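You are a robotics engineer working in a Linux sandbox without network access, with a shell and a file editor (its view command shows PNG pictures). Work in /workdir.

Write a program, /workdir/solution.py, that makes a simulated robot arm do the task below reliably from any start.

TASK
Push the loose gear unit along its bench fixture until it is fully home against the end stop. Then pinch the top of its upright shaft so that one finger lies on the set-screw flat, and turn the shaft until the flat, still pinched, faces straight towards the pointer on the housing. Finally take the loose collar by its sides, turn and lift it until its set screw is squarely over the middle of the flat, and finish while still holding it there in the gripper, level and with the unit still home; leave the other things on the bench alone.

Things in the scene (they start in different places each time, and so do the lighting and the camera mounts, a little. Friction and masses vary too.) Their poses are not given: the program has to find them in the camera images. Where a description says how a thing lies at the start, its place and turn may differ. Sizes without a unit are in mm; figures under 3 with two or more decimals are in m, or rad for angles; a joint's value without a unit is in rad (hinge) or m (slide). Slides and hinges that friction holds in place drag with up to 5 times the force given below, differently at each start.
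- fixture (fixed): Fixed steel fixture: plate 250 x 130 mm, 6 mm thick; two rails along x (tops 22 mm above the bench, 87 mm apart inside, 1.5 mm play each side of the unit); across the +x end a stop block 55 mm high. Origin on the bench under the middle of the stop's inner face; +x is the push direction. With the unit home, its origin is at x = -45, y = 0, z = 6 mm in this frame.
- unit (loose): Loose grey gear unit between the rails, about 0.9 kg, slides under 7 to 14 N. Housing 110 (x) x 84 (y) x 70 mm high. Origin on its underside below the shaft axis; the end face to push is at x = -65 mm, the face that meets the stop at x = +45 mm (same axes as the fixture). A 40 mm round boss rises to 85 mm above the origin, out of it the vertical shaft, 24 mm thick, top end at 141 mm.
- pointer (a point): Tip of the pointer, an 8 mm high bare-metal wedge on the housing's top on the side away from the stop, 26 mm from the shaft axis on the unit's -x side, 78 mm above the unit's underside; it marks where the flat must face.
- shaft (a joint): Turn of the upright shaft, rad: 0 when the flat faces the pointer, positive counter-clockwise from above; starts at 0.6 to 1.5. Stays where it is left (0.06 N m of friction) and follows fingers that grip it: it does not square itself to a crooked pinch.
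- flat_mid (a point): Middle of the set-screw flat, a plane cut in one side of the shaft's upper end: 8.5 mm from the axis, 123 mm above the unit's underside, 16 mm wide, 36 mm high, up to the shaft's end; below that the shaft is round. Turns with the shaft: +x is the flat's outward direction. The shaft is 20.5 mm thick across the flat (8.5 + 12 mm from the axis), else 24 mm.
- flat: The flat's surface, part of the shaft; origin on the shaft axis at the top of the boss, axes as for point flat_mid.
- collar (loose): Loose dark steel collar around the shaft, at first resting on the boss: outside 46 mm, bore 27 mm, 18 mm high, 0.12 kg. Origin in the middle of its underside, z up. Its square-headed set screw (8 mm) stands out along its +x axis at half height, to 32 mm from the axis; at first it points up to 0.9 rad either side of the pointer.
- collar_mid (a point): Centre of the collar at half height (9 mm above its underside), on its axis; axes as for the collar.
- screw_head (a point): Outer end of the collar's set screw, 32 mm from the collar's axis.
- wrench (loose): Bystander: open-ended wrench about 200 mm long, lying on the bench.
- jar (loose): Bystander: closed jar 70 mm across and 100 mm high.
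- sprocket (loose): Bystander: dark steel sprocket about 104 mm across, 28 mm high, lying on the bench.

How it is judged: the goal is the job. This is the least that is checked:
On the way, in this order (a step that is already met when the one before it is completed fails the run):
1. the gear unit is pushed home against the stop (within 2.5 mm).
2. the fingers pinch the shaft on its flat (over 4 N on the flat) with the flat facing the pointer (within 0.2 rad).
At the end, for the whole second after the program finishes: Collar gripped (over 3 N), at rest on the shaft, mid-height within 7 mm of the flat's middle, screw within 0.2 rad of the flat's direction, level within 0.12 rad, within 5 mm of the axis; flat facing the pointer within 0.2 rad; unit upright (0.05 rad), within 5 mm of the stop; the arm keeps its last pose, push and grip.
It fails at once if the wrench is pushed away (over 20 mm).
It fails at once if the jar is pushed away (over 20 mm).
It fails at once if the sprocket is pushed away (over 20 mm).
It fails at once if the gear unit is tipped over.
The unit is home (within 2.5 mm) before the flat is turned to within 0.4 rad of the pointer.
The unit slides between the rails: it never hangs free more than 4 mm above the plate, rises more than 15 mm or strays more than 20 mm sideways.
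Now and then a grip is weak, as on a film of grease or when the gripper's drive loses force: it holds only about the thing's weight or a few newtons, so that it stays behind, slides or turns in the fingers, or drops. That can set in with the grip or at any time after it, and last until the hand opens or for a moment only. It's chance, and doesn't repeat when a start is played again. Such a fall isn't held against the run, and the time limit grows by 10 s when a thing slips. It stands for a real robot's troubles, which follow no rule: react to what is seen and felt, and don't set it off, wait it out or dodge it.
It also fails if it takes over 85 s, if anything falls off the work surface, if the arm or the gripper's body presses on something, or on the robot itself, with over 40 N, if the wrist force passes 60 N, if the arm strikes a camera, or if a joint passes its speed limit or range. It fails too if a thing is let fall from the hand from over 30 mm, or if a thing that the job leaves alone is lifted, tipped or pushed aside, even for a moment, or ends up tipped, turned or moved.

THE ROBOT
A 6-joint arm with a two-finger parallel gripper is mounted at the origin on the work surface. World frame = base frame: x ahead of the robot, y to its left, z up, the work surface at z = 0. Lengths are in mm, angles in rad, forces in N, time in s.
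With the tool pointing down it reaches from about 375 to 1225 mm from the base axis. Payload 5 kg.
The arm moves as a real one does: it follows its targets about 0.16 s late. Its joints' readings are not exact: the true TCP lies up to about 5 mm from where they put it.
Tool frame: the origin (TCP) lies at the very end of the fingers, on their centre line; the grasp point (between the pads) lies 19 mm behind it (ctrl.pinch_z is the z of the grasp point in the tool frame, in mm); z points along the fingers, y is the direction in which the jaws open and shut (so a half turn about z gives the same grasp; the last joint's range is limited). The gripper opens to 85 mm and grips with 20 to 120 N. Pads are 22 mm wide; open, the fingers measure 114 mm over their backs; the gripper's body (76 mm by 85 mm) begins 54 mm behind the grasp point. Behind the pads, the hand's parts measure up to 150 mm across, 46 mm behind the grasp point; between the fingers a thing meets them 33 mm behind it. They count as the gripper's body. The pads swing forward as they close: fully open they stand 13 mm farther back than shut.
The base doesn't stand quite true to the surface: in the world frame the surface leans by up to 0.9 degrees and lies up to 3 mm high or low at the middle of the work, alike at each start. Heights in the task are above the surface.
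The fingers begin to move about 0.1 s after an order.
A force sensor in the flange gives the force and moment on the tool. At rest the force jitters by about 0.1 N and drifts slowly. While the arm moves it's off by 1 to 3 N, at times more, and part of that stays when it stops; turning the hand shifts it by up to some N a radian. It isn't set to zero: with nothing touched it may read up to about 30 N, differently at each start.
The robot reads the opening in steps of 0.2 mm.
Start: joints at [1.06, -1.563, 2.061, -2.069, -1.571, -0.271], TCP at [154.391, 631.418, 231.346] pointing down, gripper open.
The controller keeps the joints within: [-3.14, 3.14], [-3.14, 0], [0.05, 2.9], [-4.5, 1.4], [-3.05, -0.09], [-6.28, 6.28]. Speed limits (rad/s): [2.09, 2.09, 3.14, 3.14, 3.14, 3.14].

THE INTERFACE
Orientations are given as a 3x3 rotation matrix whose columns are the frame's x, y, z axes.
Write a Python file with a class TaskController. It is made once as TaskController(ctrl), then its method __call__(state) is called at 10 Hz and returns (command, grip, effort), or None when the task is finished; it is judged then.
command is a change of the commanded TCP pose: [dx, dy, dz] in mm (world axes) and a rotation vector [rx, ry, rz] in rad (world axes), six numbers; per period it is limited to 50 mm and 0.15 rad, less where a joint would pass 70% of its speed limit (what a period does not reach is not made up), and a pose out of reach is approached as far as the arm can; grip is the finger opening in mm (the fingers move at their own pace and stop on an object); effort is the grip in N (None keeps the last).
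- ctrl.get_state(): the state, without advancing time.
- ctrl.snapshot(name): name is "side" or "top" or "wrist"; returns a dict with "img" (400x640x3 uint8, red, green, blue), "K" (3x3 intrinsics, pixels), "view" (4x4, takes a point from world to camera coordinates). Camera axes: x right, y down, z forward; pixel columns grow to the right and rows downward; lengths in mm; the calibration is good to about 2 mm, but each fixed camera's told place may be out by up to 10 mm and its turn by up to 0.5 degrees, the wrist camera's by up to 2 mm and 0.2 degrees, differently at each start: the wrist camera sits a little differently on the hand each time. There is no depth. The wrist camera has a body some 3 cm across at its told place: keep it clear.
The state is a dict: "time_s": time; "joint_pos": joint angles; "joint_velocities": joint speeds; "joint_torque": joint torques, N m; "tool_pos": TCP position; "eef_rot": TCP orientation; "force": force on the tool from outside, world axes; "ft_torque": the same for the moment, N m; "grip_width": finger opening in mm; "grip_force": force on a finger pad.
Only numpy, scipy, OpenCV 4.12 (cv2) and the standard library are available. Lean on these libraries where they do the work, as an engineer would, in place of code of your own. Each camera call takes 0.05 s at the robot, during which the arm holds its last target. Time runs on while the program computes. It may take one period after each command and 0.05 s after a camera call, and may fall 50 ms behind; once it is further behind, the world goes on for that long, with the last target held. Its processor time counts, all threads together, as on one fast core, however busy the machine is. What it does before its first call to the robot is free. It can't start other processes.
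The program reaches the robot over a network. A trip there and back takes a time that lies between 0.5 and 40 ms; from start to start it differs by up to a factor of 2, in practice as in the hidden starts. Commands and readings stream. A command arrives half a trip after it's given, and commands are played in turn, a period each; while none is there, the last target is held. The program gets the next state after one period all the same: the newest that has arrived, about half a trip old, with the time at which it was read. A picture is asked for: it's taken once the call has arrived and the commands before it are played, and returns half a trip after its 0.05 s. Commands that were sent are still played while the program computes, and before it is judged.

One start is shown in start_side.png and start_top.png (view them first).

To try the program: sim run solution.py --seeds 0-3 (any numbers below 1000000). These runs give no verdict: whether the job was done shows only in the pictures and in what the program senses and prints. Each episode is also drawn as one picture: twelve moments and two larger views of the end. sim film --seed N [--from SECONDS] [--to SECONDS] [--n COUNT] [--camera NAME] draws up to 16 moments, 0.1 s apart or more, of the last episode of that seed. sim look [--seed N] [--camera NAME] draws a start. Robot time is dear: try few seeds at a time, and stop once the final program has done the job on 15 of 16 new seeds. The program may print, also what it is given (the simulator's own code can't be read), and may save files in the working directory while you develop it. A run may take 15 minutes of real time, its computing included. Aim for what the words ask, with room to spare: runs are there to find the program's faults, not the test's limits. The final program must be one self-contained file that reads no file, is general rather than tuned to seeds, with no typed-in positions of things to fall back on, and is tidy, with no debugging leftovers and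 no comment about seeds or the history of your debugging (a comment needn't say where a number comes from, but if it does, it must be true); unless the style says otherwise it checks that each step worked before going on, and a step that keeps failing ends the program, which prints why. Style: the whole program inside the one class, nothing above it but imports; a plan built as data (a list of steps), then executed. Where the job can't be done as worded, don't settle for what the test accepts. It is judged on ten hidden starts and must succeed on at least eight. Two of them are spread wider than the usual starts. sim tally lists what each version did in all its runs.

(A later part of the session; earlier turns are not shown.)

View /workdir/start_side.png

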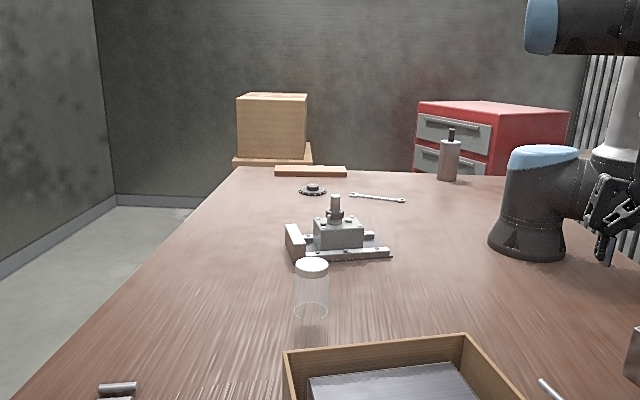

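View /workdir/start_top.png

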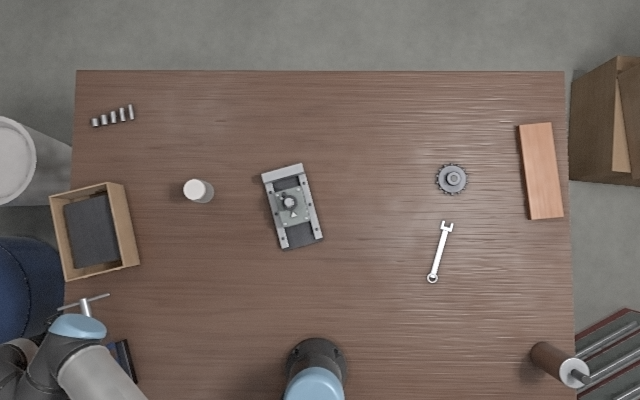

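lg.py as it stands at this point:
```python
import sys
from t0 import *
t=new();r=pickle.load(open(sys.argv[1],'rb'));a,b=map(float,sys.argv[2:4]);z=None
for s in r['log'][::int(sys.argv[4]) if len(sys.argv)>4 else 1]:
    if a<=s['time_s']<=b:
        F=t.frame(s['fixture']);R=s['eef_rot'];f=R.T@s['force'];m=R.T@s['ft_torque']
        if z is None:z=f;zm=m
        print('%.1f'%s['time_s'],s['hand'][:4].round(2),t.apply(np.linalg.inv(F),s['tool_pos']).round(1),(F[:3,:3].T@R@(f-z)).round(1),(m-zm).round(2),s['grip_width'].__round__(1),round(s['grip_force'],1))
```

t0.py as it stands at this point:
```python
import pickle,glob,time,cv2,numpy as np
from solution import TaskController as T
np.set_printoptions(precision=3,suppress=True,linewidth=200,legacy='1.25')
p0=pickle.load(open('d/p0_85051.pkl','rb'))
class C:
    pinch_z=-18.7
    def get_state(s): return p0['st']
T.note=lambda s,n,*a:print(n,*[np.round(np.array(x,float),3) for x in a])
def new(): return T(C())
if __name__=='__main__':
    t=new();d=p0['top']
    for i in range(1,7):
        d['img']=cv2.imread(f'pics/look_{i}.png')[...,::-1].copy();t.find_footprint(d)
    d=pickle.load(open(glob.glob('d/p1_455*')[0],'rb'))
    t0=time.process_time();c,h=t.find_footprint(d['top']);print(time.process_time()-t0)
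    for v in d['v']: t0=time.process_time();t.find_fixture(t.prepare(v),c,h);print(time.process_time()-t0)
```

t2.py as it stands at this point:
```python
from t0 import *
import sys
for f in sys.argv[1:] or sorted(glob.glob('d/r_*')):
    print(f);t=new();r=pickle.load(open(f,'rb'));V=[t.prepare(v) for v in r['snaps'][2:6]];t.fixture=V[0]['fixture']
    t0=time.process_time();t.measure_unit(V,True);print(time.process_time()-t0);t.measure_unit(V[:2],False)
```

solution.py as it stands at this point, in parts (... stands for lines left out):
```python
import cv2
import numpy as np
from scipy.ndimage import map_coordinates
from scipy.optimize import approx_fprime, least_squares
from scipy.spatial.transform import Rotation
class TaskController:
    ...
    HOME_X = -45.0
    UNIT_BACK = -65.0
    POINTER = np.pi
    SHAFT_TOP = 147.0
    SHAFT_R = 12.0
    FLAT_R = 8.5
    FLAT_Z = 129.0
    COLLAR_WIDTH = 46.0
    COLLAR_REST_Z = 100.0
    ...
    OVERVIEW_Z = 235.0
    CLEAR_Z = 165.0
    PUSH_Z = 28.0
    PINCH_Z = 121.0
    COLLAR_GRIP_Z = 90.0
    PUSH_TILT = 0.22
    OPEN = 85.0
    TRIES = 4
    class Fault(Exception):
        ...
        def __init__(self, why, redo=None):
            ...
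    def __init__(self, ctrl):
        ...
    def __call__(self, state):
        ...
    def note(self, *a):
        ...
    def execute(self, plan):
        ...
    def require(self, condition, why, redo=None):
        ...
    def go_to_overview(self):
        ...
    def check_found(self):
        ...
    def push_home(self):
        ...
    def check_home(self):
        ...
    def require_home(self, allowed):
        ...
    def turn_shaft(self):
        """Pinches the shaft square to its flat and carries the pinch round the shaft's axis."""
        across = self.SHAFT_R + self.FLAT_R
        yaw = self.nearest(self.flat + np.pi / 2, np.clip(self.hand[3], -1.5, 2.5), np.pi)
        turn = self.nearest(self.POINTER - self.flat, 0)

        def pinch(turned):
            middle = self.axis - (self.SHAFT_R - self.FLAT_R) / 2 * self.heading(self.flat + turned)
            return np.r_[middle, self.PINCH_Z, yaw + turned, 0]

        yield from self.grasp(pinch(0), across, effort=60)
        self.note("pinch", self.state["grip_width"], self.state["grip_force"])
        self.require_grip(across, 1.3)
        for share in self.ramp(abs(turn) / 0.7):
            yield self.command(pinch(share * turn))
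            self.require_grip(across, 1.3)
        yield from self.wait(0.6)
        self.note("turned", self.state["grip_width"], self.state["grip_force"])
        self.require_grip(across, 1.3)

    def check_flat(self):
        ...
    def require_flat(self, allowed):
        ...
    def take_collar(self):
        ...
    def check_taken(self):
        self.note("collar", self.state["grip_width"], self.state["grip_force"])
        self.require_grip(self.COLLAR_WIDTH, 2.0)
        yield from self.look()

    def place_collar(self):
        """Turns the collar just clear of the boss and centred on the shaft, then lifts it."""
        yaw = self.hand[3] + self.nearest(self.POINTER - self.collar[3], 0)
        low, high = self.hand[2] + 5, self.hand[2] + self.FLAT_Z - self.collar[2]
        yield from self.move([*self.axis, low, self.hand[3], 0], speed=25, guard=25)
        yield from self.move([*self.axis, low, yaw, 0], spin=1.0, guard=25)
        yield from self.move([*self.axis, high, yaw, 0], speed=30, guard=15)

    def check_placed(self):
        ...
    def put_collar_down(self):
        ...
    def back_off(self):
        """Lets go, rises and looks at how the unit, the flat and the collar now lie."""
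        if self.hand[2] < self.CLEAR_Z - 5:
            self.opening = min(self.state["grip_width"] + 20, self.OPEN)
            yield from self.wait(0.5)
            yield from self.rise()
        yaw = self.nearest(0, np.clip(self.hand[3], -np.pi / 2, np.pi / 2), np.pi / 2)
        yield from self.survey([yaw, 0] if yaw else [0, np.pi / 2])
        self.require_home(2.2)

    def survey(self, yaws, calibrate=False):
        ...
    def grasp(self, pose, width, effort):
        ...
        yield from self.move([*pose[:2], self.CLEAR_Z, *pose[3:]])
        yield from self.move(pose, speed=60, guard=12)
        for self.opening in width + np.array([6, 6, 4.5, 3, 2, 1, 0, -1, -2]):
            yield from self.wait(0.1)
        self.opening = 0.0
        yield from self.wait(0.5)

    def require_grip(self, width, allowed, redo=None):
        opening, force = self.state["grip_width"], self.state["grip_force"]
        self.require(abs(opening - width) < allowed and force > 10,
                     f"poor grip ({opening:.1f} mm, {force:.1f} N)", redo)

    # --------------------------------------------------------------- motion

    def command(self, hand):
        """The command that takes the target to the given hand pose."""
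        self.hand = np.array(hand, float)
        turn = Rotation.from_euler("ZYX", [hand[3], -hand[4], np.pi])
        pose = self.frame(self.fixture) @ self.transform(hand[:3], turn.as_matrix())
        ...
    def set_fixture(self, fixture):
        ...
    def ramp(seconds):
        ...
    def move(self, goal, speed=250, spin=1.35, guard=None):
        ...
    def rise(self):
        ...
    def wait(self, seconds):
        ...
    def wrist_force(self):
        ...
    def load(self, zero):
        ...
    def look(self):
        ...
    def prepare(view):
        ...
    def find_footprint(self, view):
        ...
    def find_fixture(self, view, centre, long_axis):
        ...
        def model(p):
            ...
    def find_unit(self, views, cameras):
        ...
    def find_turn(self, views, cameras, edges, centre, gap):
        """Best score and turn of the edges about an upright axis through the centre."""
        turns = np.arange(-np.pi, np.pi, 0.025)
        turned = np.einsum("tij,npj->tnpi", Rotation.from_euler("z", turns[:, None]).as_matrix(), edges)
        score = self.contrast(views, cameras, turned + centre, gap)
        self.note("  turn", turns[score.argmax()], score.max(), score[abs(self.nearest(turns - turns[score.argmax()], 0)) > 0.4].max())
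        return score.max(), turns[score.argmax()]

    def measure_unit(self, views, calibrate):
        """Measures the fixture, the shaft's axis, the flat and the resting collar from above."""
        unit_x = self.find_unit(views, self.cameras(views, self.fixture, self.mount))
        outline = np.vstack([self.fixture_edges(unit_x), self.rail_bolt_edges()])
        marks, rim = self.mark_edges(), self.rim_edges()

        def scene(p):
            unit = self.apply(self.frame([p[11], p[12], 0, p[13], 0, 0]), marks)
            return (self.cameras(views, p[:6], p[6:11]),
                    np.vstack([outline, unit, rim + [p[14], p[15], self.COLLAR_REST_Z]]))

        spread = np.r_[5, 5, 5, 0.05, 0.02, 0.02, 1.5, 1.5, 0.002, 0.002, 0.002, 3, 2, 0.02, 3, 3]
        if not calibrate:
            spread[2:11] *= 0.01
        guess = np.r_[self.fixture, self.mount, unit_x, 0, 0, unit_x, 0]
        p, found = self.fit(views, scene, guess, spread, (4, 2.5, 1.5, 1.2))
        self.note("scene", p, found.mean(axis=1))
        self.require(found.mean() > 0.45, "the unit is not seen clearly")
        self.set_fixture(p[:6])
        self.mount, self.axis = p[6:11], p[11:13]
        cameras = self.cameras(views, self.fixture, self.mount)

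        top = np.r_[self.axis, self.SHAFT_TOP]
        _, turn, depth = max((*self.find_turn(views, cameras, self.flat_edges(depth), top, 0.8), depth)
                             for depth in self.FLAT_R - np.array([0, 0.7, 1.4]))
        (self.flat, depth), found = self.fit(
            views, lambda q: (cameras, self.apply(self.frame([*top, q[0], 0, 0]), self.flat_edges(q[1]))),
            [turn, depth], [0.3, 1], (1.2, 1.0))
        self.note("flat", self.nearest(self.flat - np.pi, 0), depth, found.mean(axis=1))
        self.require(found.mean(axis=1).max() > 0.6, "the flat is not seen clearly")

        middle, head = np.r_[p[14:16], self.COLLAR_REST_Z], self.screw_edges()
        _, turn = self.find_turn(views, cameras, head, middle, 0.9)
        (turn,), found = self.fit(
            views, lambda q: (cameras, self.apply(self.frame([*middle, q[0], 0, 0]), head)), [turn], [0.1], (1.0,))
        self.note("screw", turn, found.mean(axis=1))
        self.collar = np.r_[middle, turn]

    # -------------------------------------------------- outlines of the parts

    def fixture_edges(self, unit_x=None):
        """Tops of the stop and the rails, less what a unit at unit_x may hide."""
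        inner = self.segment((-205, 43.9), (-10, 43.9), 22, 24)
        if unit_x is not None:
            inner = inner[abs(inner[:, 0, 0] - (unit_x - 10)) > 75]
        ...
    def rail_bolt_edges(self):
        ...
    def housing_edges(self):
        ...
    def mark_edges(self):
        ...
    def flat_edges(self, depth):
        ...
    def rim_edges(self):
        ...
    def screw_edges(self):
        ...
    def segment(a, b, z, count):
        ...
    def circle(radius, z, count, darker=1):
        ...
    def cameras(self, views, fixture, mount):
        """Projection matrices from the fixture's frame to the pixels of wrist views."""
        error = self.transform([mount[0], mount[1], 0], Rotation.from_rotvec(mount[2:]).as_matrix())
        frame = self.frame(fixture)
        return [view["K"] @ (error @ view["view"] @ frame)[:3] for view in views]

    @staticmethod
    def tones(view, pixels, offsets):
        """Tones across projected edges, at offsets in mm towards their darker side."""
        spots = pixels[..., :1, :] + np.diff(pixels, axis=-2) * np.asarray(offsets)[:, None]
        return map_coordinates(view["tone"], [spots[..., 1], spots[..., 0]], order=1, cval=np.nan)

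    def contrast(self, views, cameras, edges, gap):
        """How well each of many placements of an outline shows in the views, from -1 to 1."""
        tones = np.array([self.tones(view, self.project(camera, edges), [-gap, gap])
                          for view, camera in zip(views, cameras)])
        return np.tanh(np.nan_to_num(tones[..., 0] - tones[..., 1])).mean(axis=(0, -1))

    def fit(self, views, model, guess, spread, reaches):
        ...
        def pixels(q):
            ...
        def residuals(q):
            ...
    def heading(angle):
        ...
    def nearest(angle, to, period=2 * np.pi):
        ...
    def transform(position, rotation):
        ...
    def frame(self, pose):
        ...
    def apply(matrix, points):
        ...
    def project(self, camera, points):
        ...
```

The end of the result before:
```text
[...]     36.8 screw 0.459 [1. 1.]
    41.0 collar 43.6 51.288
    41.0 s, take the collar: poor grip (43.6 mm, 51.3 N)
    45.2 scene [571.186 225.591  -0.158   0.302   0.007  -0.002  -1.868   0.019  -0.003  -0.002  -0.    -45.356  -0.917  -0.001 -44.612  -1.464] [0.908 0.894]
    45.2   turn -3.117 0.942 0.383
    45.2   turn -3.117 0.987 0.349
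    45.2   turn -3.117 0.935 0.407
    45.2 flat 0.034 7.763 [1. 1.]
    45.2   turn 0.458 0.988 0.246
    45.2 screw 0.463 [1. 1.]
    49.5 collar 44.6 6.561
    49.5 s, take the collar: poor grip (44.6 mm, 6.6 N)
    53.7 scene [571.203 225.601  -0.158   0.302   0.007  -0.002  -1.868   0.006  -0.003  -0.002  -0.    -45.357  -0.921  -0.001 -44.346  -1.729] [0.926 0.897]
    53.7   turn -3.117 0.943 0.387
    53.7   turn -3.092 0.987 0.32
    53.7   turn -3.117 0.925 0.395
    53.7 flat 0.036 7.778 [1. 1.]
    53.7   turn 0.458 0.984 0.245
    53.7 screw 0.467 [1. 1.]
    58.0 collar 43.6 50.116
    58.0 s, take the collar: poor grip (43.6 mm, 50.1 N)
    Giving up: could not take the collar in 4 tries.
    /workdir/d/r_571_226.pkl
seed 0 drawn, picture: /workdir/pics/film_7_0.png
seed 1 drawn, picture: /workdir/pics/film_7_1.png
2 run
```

```bash
cd /workdir; python3 lg.py d/r_571_226.pkl 21.2 25.6 2;echo; python3 lg.py d/r_571_226.pkl 31 33.2; echo;python3 lg.py d/r_571_226.pkl 48.6 50
cat > t3.py <<'E'
from t0 import *
rows=[];full=[]
for f in ['d/r_706_-29.pkl','d/r_571_226.pkl']:
    t=new();r=pickle.load(open(f,'rb'));S=r['snaps'];g=S[8];V=[S[i] for i in (3,4,6,7)]
    u,v=np.meshgrid(np.arange(-16,16,.08),-np.arange(-16,16,.08));row=[]
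    for w,k in zip(V,t.cameras(V,g['fixture'],g['mount'])):
        im=cv2.remap(w['img'],t.project(k,np.dstack([u+g['axis'][0],v+g['axis'][1],u*0+147])).astype(np.float32),None,cv2.INTER_CUBIC)[...,::-1].copy()
        im[::6,94]=(0,0,255);row.append(im)
    rows.append(np.hstack(row));full.append(cv2.resize(g['img'][130:,170:450,::-1],(800,771),interpolation=cv2.INTER_CUBIC))
cv2.imwrite('m.png',np.vstack(rows+[np.hstack(full)]))
E
python3 t3.py
```

View /workdir/m.png

```text
21.3 [-44.41   0.7  121.     2.56] [-44.4   0.7 121.2] [0. 0. 0.] [0. 0. 0.] 26.6 0.0
21.5 [-44.41   0.7  121.     2.56] [-44.4   0.7 121. ] [-0.4  0.1 -0.2] [-0.  0.  0.] 23.6 0.0
21.7 [-44.41   0.7  121.     2.56] [-44.4   0.7 121. ] [-0.3  0.5  0. ] [-0.  0.  0.] 21.6 0.0
21.9 [-44.41   0.7  121.     2.56] [-44.3   0.8 121.1] [-0.8  1.5  2. ] [-0.21  0.37 -0.09] 20.0 27.9
22.1 [-44.41   0.7  121.     2.56] [-44.3   0.8 121.2] [-2.3  2.1  4.7] [-0.08  0.75 -0.08] 19.2 58.7
22.3 [-44.41   0.7  121.     2.56] [-44.3   0.8 121.2] [-2.   1.8  4.7] [-0.08  0.74 -0.09] 19.2 58.7
22.5 [-44.34   0.65 121.     2.51] [-44.3   0.8 121.2] [-2.   2.   4.9] [-0.08  0.75 -0.09] 19.2 58.7
22.7 [-44.18   0.52 121.     2.4 ] [-44.3   0.7 121.2] [-1.8  1.6  5.1] [-0.05  0.77 -0.1 ] 19.2 58.9
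22.9 [-44.02   0.36 121.     2.26] [-44.1   0.7 121.2] [-0.9  2.2  5. ] [ 0.04  0.86 -0.09] 19.2 58.9
23.1 [-43.89   0.17 121.     2.13] [-44.    0.5 121.2] [-1.2  2.   5. ] [ 0.21  0.96 -0.07] 19.2 59.0
23.3 [-43.78  -0.03 121.     2.  ] [-43.9   0.3 121.2] [-0.4  0.3  6.3] [ 0.39  1.02 -0.07] 19.2 59.0
23.5 [-43.7   -0.25 121.     1.87] [-43.8   0.2 121.2] [-0.3 -1.   5.9] [ 0.58  1.05 -0.05] 19.2 59.0
23.7 [-43.64  -0.48 121.     1.74] [-43.7  -0.  121.2] [ 0.7 -1.2  6. ] [ 0.76  1.04 -0.04] 19.2 59.0
23.9 [-43.62  -0.68 121.     1.62] [-43.6  -0.2 121.2] [ 0.8 -2.2  6.5] [ 0.93  1.01 -0.02] 19.2 59.0
24.1 [-43.62  -0.76 121.     1.57] [-43.6  -0.4 121.2] [ 0.6 -2.9  6.6] [1.09 0.94 0.  ] 19.2 59.0
24.3 [-43.62  -0.76 121.     1.57] [-43.6  -0.6 121.2] [ 0.9 -3.7  7.1] [1.17 0.9  0.02] 19.2 59.0
24.5 [-43.62  -0.76 121.     1.57] [-43.6  -0.6 121.2] [ 1.2 -3.5  6.7] [1.18 0.87 0.02] 19.2 59.0
24.7 [-43.62  -0.76 121.     1.57] [-43.6  -0.6 121.2] [ 0.9 -3.6  6.6] [1.19 0.87 0.03] 19.2 59.0
24.9 [-43.62  -0.76 121.     1.57] [-43.6  -0.6 121.2] [ 0.6 -3.6  6.9] [1.19 0.86 0.03] 19.2 59.0
25.1 [-43.62  -0.76 121.     1.57] [-43.6  -0.8 121. ] [ 5.9 -7.3 -0.2] [-0.02 -0.03  0.13] 39.0 0.0
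25.3 [-43.62  -0.76 126.5    1.57] [-43.6  -0.8 121. ] [ 5.8 -7.  -0.4] [-0.04 -0.03  0.13] 39.2 0.0
25.5 [-43.62  -0.76 148.5    1.57] [-43.8  -0.7 123.3] [ 5.7 -7.3 -1.9] [-0.03 -0.05  0.13] 39.2 0.0

31.1 [-45.49  -0.79  90.     0.46] [-45.5  -0.8  98.6] [0. 0. 0.] [0. 0. 0.] 64.0 0.0
31.2 [-45.49  -0.79  90.     0.46] [-45.5  -0.8  94.6] [-0.3  0.  -0. ] [ 0.  0. -0.] 64.0 0.0
31.3 [-45.49  -0.79  90.     0.46] [-45.5  -0.8  91.9] [-0.1 -0.2  0.1] [0.   0.   0.01] 64.0 0.0
31.4 [-45.49  -0.79  90.     0.46] [-45.5  -0.8  90.6] [-0.2  0.   0.1] [-0. -0. -0.] 55.8 0.0
31.5 [-45.49  -0.79  90.     0.46] [-45.5  -0.8  90.2] [-0.5 -0.4  0.1] [-0. -0.  0.] 52.0 0.0
31.6 [-45.49  -0.79  90.     0.46] [-45.5  -0.8  90. ] [-0.5 -0.5  0.1] [-0.01  0.    0.  ] 50.6 0.0
31.7 [-45.49  -0.79  90.     0.46] [-45.5  -0.8  90. ] [-0.7 -0.4 -0. ] [-0. -0. -0.] 49.0 0.0
31.8 [-45.49  -0.79  90.     0.46] [-45.5  -0.8  90. ] [-0.2 -0.6  0.1] [-0.01  0.    0.  ] 48.0 0.0
31.9 [-45.49  -0.79  90.     0.46] [-45.5  -0.8  90. ] [-0.5 -0.2  0.4] [-0.   -0.01 -0.  ] 47.0 0.0
32.0 [-45.49  -0.79  90.     0.46] [-45.5  -0.8  90. ] [-0.5 -0.3  0.4] [-0.  0. -0.] 46.0 0.0
32.1 [-45.49  -0.79  90.     0.46] [-45.5  -0.8  90. ] [-0.7 -0.1  0.7] [ 0.14 -0.02  0.  ] 45.0 0.2
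32.2 [-45.49  -0.79  90.     0.46] [-45.4  -0.8  90.1] [-0.6  0.2  2.5] [ 0.09 -0.01 -0.01] 44.4 18.5
32.3 [-45.49  -0.79  90.     0.46] [-45.2  -0.8  90.3] [-0.6 -0.2  4.9] [ 0.09  0.03 -0.  ] 43.6 51.3
32.4 [-45.49  -0.79  90.     0.46] [-45.2  -0.8  90.3] [-0.6 -0.2  4.1] [ 0.16 -0.03 -0.  ] 43.6 51.3
32.5 [-45.49  -0.79  90.     0.46] [-45.2  -0.8  90.3] [-0.8  0.   4.7] [ 0.15 -0.03  0.  ] 43.6 51.3
32.6 [-45.49  -0.79  90.     0.46] [-45.2  -0.8  90.3] [-0.7 -0.1  4.6] [ 0.16 -0.03  0.  ] 43.6 51.3
32.7 [-45.49  -0.79  90.     0.46] [-45.2  -0.8  90.3] [-0.8 -0.1  4.7] [ 0.15 -0.03 -0.  ] 43.6 51.3
32.8 [-45.49  -0.79  90.     0.46] [-45.4  -0.8  90.1] [-0.8 -0.   0.2] [ 0.01 -0.01 -0.  ] 51.8 0.0
32.9 [-45.49  -0.79  90.     0.46] [-45.5  -0.8  90. ] [-0.1 -0.2 -0. ] [ 0. -0.  0.] 63.4 0.0
33.0 [-45.49  -0.79  90.     0.46] [-45.5  -0.8  90. ] [-0.6 -0.5  0.4] [ 0.   -0.   -0.01] 63.6 0.0
33.1 [-45.49  -0.79  96.25   0.46] [-45.5  -0.8  90. ] [-0.4 -0.   0.2] [ 0.01 -0.    0.  ] 63.6 0.0
33.2 [-45.49  -0.79 108.75   0.46] [-45.5  -0.8  90.1] [-0.5 -0.3 -0. ] [ 0. -0.  0.] 63.6 0.0

48.6 [-44.61  -1.46  90.     0.46] [-44.6  -1.5  90. ] [0. 0. 0.] [0. 0. 0.] 49.0 0.0
48.7 [-44.61  -1.46  90.     0.46] [-44.6  -1.5  90. ] [0.5 0.1 0.2] [ 0.   -0.01  0.01] 48.0 0.0
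48.8 [-44.61  -1.46  90.     0.46] [-44.6  -1.5  90. ] [ 0.1 -0.2  0.1] [ 0.   -0.    0.01] 47.0 0.0
48.9 [-44.61  -1.46  90.     0.46] [-44.6  -1.5  90. ] [ 0.6  0.1 -0.1] [0.   0.   0.01] 46.0 0.0
49.0 [-44.61  -1.46  90.     0.46] [-44.6  -1.5  90. ] [0.3 0.3 0.4] [ 0.11 -0.02  0.01] 45.0 0.2
49.1 [-44.61  -1.46  90.     0.46] [-44.5  -1.5  90.1] [-0.1  0.5  2. ] [ 0.09 -0.01  0.  ] 44.4 18.5
49.2 [-44.61  -1.46  90.     0.46] [-44.3  -1.5  90.3] [-0.1  0.3  4.5] [0.13 0.01 0.01] 43.6 51.0
49.3 [-44.61  -1.46  90.     0.46] [-44.3  -1.5  90.3] [0.8 0.2 2. ] [-0.06  0.17  0.01] 43.6 50.8
49.4 [-44.61  -1.46  90.     0.46] [-44.5  -1.5  90.1] [ 0.3  0.1 -0.9] [-0.06  0.01  0.01] 44.6 11.7
49.5 [-44.61  -1.46  90.     0.46] [-44.5  -1.5  90.1] [ 0.4 -0.3  0.4] [-0.08  0.02  0.01] 44.6 6.6
49.6 [-44.61  -1.46  90.     0.46] [-44.5  -1.5  90.1] [ 0.2 -0.2  0. ] [-0.07  0.01  0.02] 44.6 6.5
49.7 [-44.61  -1.46  90.     0.46] [-44.6  -1.5  90. ] [ 0.2 -0.1 -0.3] [ 0.   -0.02  0.01] 53.0 0.0
49.8 [-44.61  -1.46  90.     0.46] [-44.6  -1.5  90. ] [ 0.2 -0.2 -0.1] [-0.01 -0.01  0.01] 64.4 0.0
49.9 [-44.61  -1.46  90.     0.46] [-44.6  -1.5  90. ] [-0.  -0.3 -0.3] [ 0.   -0.01  0.01] 64.6 0.0
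```

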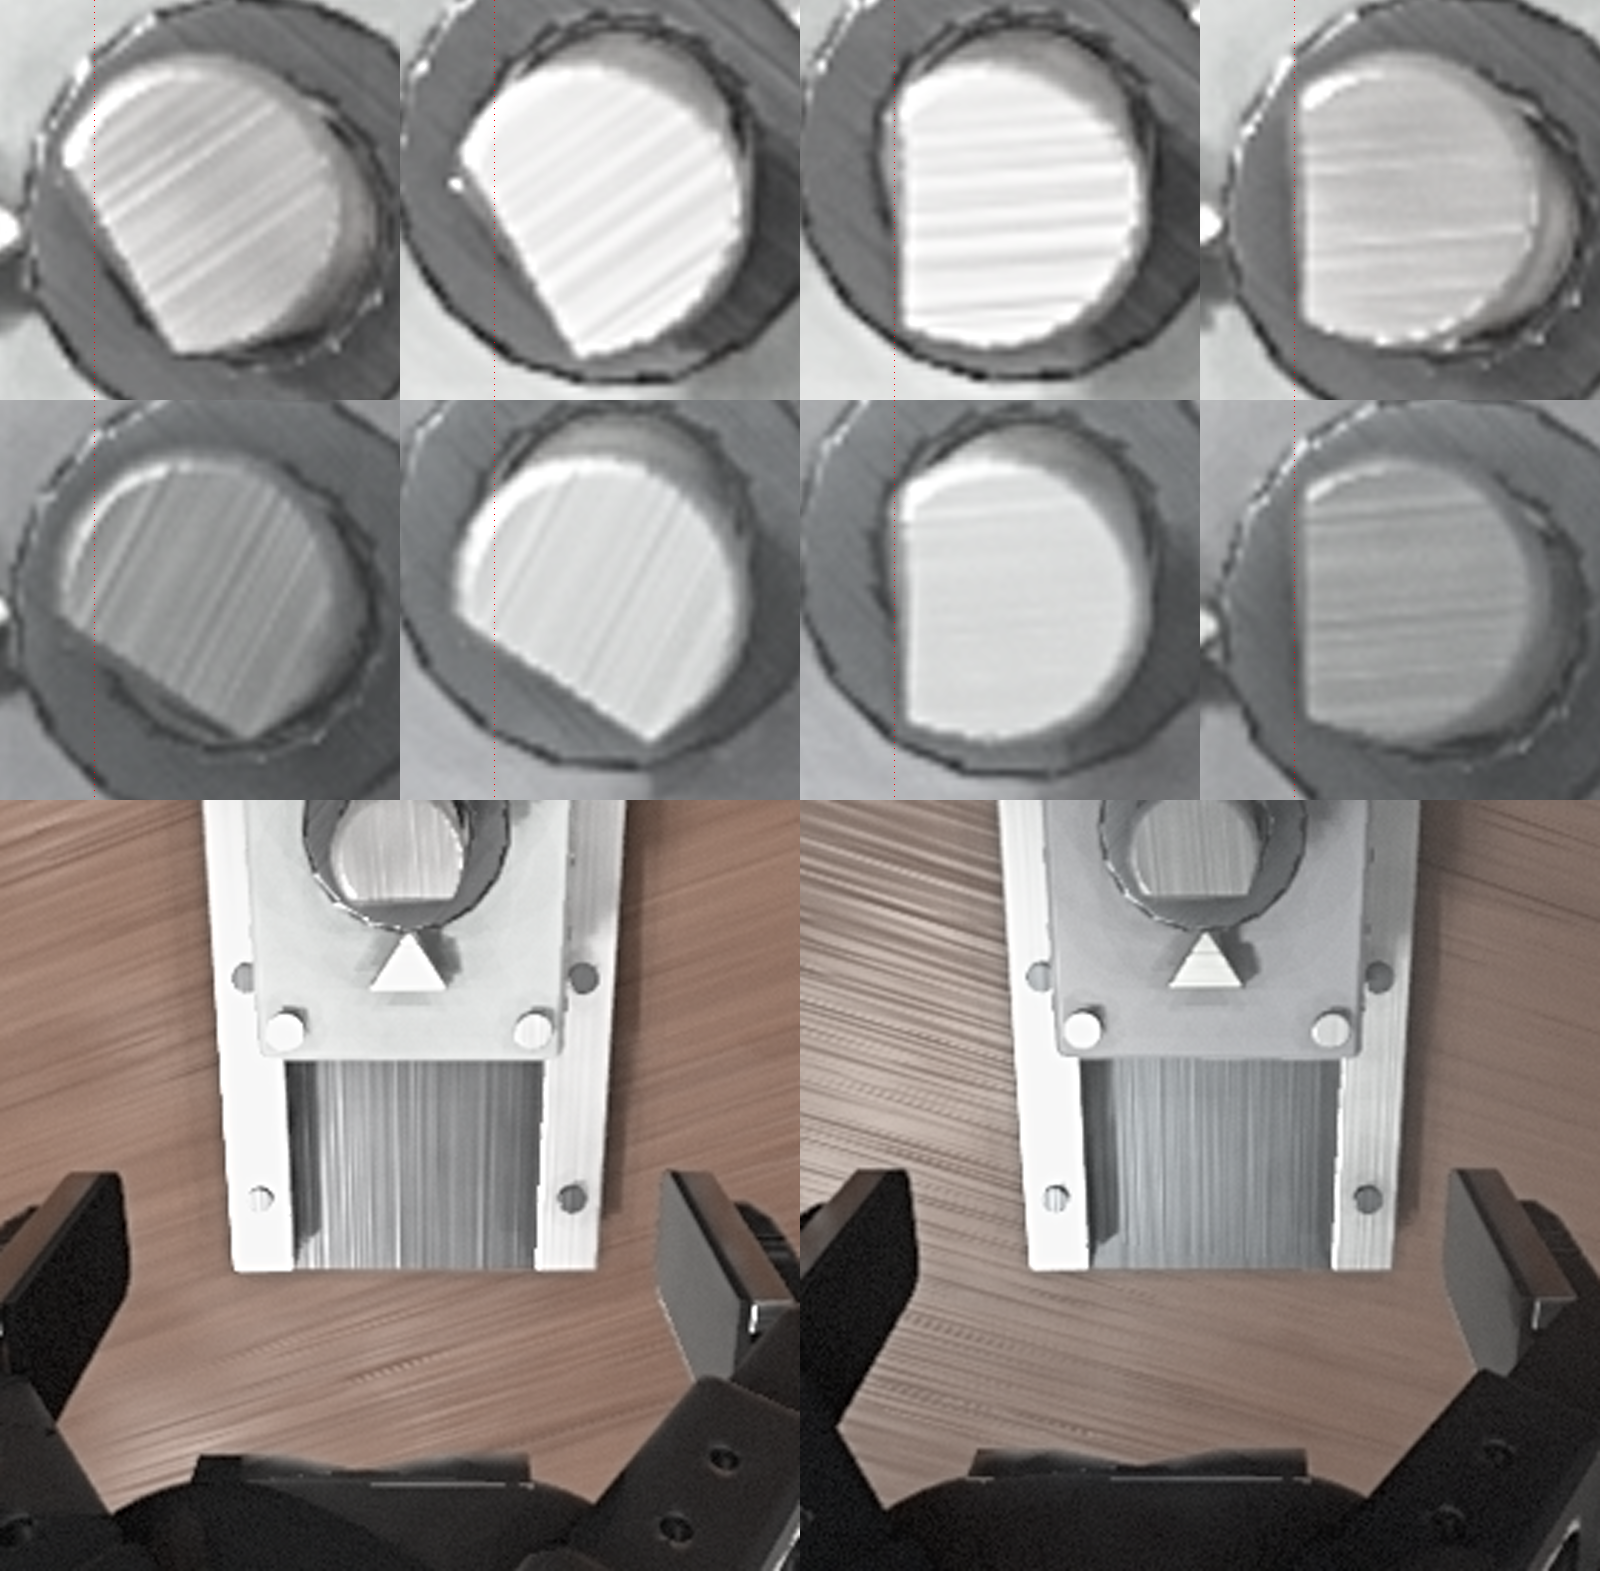

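```bash
cd /workdir; cat > t4.py <<'E'
from t0 import *
for f in ['d/r_706_-29.pkl','d/r_571_226.pkl']:
    t=new();r=pickle.load(open(f,'rb'));S=r['snaps'];g=S[8];V=[t.prepare(v) for v in S[2:12]]
    top=np.r_[g['axis'],147]
    for i,(w,k) in enumerate(zip(V,t.cameras(V,g['fixture'],g['mount']))):
        a=float(S[6]['flat']) if i<4 else -np.pi
        q,fo=t.fit([w],lambda q:([k],t.apply(t.frame([*top,q[0],0,0]),t.flat_edges(q[1]))),[a,7.8],[.3,1],(1.5,1.2))
        e=t.apply(t.frame([*top,a,0,0]),t.flat_edges(7.8));o=np.arange(-2,2.05,.1);T_=t.tones(w,t.project(k,e),o);fa=T_[:,:-10]-T_[:,10:]
        print(i,w['hand'][3].round(2),q+[np.pi,0],fo.mean().round(2),fa.max(1).mean().round(2),(7.8+o[fa.argmax(1)+5]).round(1))
E
python3 t4.py
```

```text
0 -1.57 [0.546 7.206] 1.0 1.82 [9.3 7.5 7.5 7.4 7.2 7.1 7.  7.  7.  7.1 7.1 7.  7.1 7.1]
1 0.0 [0.484 7.934] 1.0 3.22 [7.9 7.9 7.7 7.8 7.8 7.8 7.9 7.9 8.  8.1 8.1 8.  8.1 8. ]
2 1.57 [0.502 7.979] 1.0 3.19 [7.7 7.9 7.7 7.8 8.  8.  7.8 8.1 8.1 8.1 8.  8.1 7.9 7.9]
3 3.14 [0.526 7.368] 1.0 2.61 [7.6 7.5 7.4 7.3 7.3 7.4 7.3 7.3 7.3 7.3 7.3 7.3 7.4 7.6]
4 1.57 [0.163 8.574] 1.0 3.18 [9.3 9.3 9.3 9.3 9.3 9.  8.6 8.6 8.1 8.1 7.7 7.7 7.7 7.8]
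5 0.0 [0.04  7.913] 1.0 2.34 [8.3 8.3 8.2 7.8 7.8 7.8 8.2 8.2 7.8 7.8 7.8 7.8 7.8 7.8]
6 0.0 [0.038 7.878] 1.0 2.27 [8.2 8.2 7.8 7.8 7.7 7.7 8.2 8.2 7.7 7.7 7.7 7.7 7.7 7.7]
7 1.57 [0.115 8.404] 1.0 3.25 [9.3 8.9 8.9 9.  9.  9.  8.5 8.5 8.1 8.1 8.1 7.7 7.7 7.7]
8 0.0 [0.048 7.945] 1.0 2.3 [8.3 8.3 7.8 7.8 7.8 7.7 8.2 8.2 7.7 7.7 7.7 7.7 7.7 7.7]
9 1.57 [0.086 8.177] 1.0 3.15 [9.3 8.4 8.5 8.9 9.  8.5 8.1 8.1 8.1 8.1 7.7 7.7 7.7 7.8]
0 -1.57 [0.999 6.639] 1.0 1.55 [6.8 6.7 6.8 6.7 6.6 6.6 6.5 6.5 6.4 6.7 6.6 6.7 6.7 6.6]
1 0.0 [0.977 7.353] 1.0 1.85 [7.3 7.3 7.3 7.2 7.3 7.3 7.2 7.3 7.4 7.5 7.5 7.4 7.4 7.3]
2 1.57 [1.    7.455] 1.0 2.84 [7.6 7.5 7.5 7.5 7.5 7.5 7.4 7.4 7.4 7.5 7.3 7.5 7.5 7.4]
3 3.14 [0.993 6.98 ] 1.0 2.95 [7.  7.1 7.  6.9 6.9 6.9 7.1 7.  6.9 7.1 6.9 6.9 7.  6.9]
4 1.57 [0.127 8.154] 1.0 2.69 [8.7 8.7 8.8 8.8 8.8 8.8 8.3 7.9 7.9 7.5 7.5 7.5 7.5 7.6]
5 0.0 [0.001 7.736] 1.0 1.85 [7.7 7.7 7.7 7.7 7.7 7.7 8.2 7.7 7.7 7.7 7.7 7.7 7.7 7.7]
6 0.0 [0.002 7.666] 1.0 1.77 [7.7 7.7 7.7 7.7 7.7 7.7 8.1 7.7 7.7 7.6 7.6 7.6 7.6 7.6]
7 1.57 [0.117 8.086] 1.0 2.73 [8.6 8.7 8.7 8.7 8.8 8.3 8.3 7.9 7.9 7.5 7.5 7.5 7.5 7.6]
8 0.0 [-0.     7.701] 1.0 1.77 [7.7 7.7 7.7 7.7 7.7 7.7 7.7 7.7 7.7 7.7 7.7 7.7 7.7 7.7]
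9 1.57 [0.084 7.946] 1.0 2.75 [8.2 8.2 8.7 8.3 8.3 8.3 7.9 7.9 7.9 7.5 7.5 7.6 7.6 7.6]
```

```bash
cd /workdir; sed -i 's/order=1, cval=np.nan)/order=3, prefilter=False, cval=np.nan)/' solution.py
cat > t4.py <<'E'
from t0 import *
T.note=lambda *a:0
for f in sorted(glob.glob('d/r_*')):
    t=new();r=pickle.load(open(f,'rb'));S=r['snaps'];V=[t.prepare(v) for v in S[2:12]]
    t.fixture=V[0]['fixture'];t.measure_unit(V[:4],True)
    top=np.r_[t.axis,147]
    for pw in(.5,1,2):
      out=[]
      for i,(w,k) in enumerate(zip(V,t.cameras(V,t.fixture,t.mount))):
        a=t.flat if i<4 else -np.pi
        w=dict(w,tone=(w['img'].mean(2)/160)**pw*6.3/pw)
        q,fo=t.fit([w],lambda q:([k],t.apply(t.frame([*top,q[0],0,0]),t.flat_edges(q[1]))),[a,7.9],[.3,1],(1.8,1.0));out.append(q[0]+np.pi)
      print(f,pw,np.array(out))
E
python3 t4.py
```

```text
d/r_571_226.pkl 0.5 [0.998 0.976 0.998 0.994 0.132 0.004 0.007 0.118 0.002 0.092]
d/r_571_226.pkl 1 [0.996 0.978 0.998 0.993 0.026 0.003 0.008 0.098 0.006 0.054]
d/r_571_226.pkl 2 [0.995 0.978 0.998 0.997 0.023 0.009 0.006 0.024 0.013 0.026]
d/r_650_-68.pkl 0.5 [0.835 0.986 1.147 1.012]
d/r_650_-68.pkl 1 [1.013 0.99  1.15  1.01 ]
d/r_650_-68.pkl 2 [1.008 0.981 1.155 1.014]
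d/r_676_-19.pkl 0.5 [1.051 1.067 1.045 1.063]
d/r_676_-19.pkl 1 [1.06  1.065 1.051 1.063]
d/r_676_-19.pkl 2 [1.061 1.065 1.052 1.066]
d/r_706_-29.pkl 0.5 [0.549 0.491 0.503 0.524 0.153 0.024 0.014 0.118 0.022 0.083]
d/r_706_-29.pkl 1 [0.549 0.494 0.507 0.527 0.151 0.02  0.018 0.113 0.022 0.073]
d/r_706_-29.pkl 2 [0.544 0.504 0.505 0.527 0.005 0.02  0.022 0.007 0.021 0.03 ]
```

```bash
cd /workdir; python3 - <<'E'
s=open('solution.py').read()
s=s.replace('''    def tones(view, pixels, offsets):''','''    def tones(view, pixels, offsets, order=3):''').replace("order=3, prefilter=False, cval","order=order, prefilter=False, cval").replace("[-gap, gap])","[-gap, gap], order=1)")
a=s.index("        top = np.r_[self.axis, self.SHAFT_TOP]");b=s.index("    # -------------------------------------------------- outlines")
s=s[:a].rstrip()+'''
        self.flat = self.measure_flat(views, cameras)
        middle = np.r_[p[14:16], self.COLLAR_REST_Z]
        self.collar = np.r_[middle, self.measure_screw(views, cameras, middle)]

    def measure_flat(self, views, cameras):
        """Direction of the flat, chiefly from the views that show its edge against the dark collar."""
        top = np.r_[self.axis, self.SHAFT_TOP]
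        score, turn, depth = max((*self.find_turn(views, cameras, self.flat_edges(depth), top, 0.8), depth)
                                 for depth in self.FLAT_R - np.array([0, 0.7, 1.4]))
        self.require(score > 0.35, "the flat is not seen clearly")
        turns, weights = [], []
        for view, camera in zip(views, cameras):
            column, row = self.project(camera, top).astype(int)
            highlights = 3 * (view["tone"] / view["tone"][row - 5:row + 6, column - 5:column + 6].mean()) ** 4
            q, found = self.fit(
                [dict(view, tone=highlights)],
                lambda q: ([camera], self.apply(self.frame([*top, q[0], 0, 0]), self.flat_edges(q[1]))),
                [turn, depth], [0.3, 1], (1.6, 1.0))
            sight = self.axis + np.linalg.solve(camera[:, :3], camera[:, 3])[:2]
            from_behind = max(sight @ self.heading(turn) / np.linalg.norm(sight), 0.2)
            turns.append(q[0])
            weights.append((from_behind * found.mean()) ** 2 + 1e-6)
        self.note("flat", score, self.nearest(np.array(turns) - np.pi, 0), weights)
        return np.average(turns, weights=weights)

    def measure_screw(self, views, cameras, middle):
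        head = self.screw_edges()
        score, turn = self.find_turn(views, cameras, head, middle, 0.9)
        self.require(score > 0.3, "the set screw is not seen clearly")
        q, _ = self.fit(views, lambda q: (cameras, self.apply(self.frame([*middle, q[0], 0, 0]), head)),
                        [turn], [0.1], (1.0,))
        self.note("screw", score, q)
        return q[0]

'''+s[b:]
s='\n'.join(l for l in s.split('\n') if 'self.note("  turn"' not in l)
s=s.replace('''        yaw = self.nearest(0, np.clip(self.hand[3], -np.pi / 2, np.pi / 2), np.pi / 2)
        yield from self.survey([yaw, 0] if yaw else [0, np.pi / 2])
''','''        behind_flat = self.nearest(self.flat + np.pi, 0)
        yield from self.survey([behind_flat if abs(behind_flat) > 0.8 else np.copysign(0.8, self.hand[3]), 0])
''')
a=s.index("    def require_grip");b=s.index("    # --------------------------------------------------------------- motion")
s=s[:a]+'''    def require_grip(self, width):
        """A firm, square grip reads a little under the thing's width, as the pads give."""
        opening, force = self.state["grip_width"], self.state["grip_force"]
        self.require(width - 4 < opening < width and force > self.effort / 2,
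                     f"poor grip ({opening:.1f} mm, {force:.1f} N)")

'''+s[b:]
s=s.replace("(across, 1.3)","(across)").replace("(self.COLLAR_WIDTH, 2.0)","(self.COLLAR_WIDTH)").replace("spin=1.0, guard=25","spin=1.0")
open('solution.py','w').write(s)
E
python3 t2.py | grep -v scene; cat solution.py tail.py > dev.py && sim run dev.py --seeds 5-6
```

```text
d/r_571_226.pkl
flat 0.971 [0.995 0.981 0.996 0.998] [0.04  0.107 0.907 0.04 ]
screw 0.95 [0.454]
0.2771015200000001
flat 0.948 [0.996 0.981] [0.04  0.107]
screw 0.909 [0.458]
d/r_650_-68.pkl
flat 0.947 [1.009 0.988 0.95  1.018] [0.12  0.985 0.04  0.04 ]
screw 0.965 [0.722]
0.32034983000000006
flat 0.996 [1.013 0.989] [0.108 0.991]
screw 0.981 [0.723]
d/r_676_-19.pkl
flat 0.996 [1.056 1.068 1.047 1.062] [0.152 0.928 0.04  0.04 ]
screw 0.827 [-0.187]
0.31844649999999985
flat 1.0 [1.055 1.067] [0.173 0.916]
screw 0.877 [-0.191]
d/r_706_-29.pkl
flat 0.971 [0.548 0.508 0.507 0.528] [0.04  0.402 0.583 0.04 ]
screw 0.803 [0.571]
0.3058737899999997
flat 0.958 [0.548 0.509] [0.04  0.401]
screw 0.69 [0.575]
seed 5: ran (38.9 s, 0.61 s of it while the program computed)
  peaks (forces smoothed over 0.04 s; joint_speed as a share of its limit): {'wrist_N': 13.47, 'joint_speed': 0.46}
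  printed:
    0.0 footprint [  0.627 462.     98.     -0.131]
    2.7 fixture 0.779 [ 556.731   75.775    0.729   -0.166   -0.      -0.006 -116.932   -0.696] 0.941 0.839
    9.7 push 0.528 [ 2.574  2.056  1.952  4.236  6.931 10.247]
    18.8 scene [555.235  76.338  -0.444  -0.165   0.007  -0.004  -0.088  -1.914  -0.001  -0.001  -0.    -45.321  -1.077  -0.    -45.844  -1.439] [0.926 0.943 0.908 0.72 ]
    18.8 flat 0.914 [0.803 0.641 0.81  0.815] [0.025 0.245 0.75  0.029]
    18.8 screw 0.976 [0.281]
    22.3 pinch 19.2 58.594
    24.4 turned 19.2 59.168
    28.1 scene [555.236  76.264  -0.433  -0.165   0.007  -0.004  -0.091  -1.908  -0.001  -0.001  -0.    -45.394  -1.139   0.001 -45.863  -1.52 ] [0.911 0.926]
    28.1 flat 0.999 [0.045 0.04 ] [0.803 0.9  ]
    28.1 screw 0.989 [0.282]
    31.7 collar 43.6 51.044
    37.5 collar 43.6 50.938
    Done: the collar is held with its screw over the flat.
    /workdir/d/r_555_76.pkl
seed 6: ran (39.28 s, 0.64 s of it while the program computed)
  peaks (forces smoothed over 0.04 s; joint_speed as a share of its limit): {'wrist_N': 14.93, 'joint_speed': 0.5}
  printed:
    0.0 footprint [  0.681 474.    -52.     -0.071]
    3.2 fixture 0.855 [565.724 -59.45    1.577  -0.1     0.009  -0.007 -80.335  -0.18 ] 0.973 0.929
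    9.4 push 1.868 [3.367 2.813 2.64  3.155 5.049 8.266]
    18.5 scene [566.135 -59.665   1.147  -0.099   0.012  -0.01    0.047  -0.357  -0.002  -0.002  -0.    -45.646  -0.192   0.001 -45.929  -0.262] [0.929 0.957 0.918 0.748]
    18.5 flat 0.995 [1.368 1.355 1.367 1.369] [0.04  0.04  0.991 0.04 ]
    18.5 screw 0.931 [-0.802]
    21.7 pinch 19.0 58.507
    24.6 turned 19.0 58.819
    28.5 scene [565.979 -59.612   1.114  -0.099   0.012  -0.01    0.044  -0.366  -0.002  -0.002  -0.    -45.619  -0.215  -0.002 -45.922  -0.128] [0.918 0.933]
    28.5 flat 0.999 [0.011 0.005] [0.285 0.907]
    28.5 screw 0.936 [-0.812]
    32.6 collar 43.6 50.914
    37.9 collar 43.6 50.941
    Done: the collar is held with its screw over the flat.
    /workdir/d/r_566_-60.pkl
seed 5 drawn, picture: /workdir/pics/film_9_5.png
seed 6 drawn, picture: /workdir/pics/film_9_6.png
2 run
```

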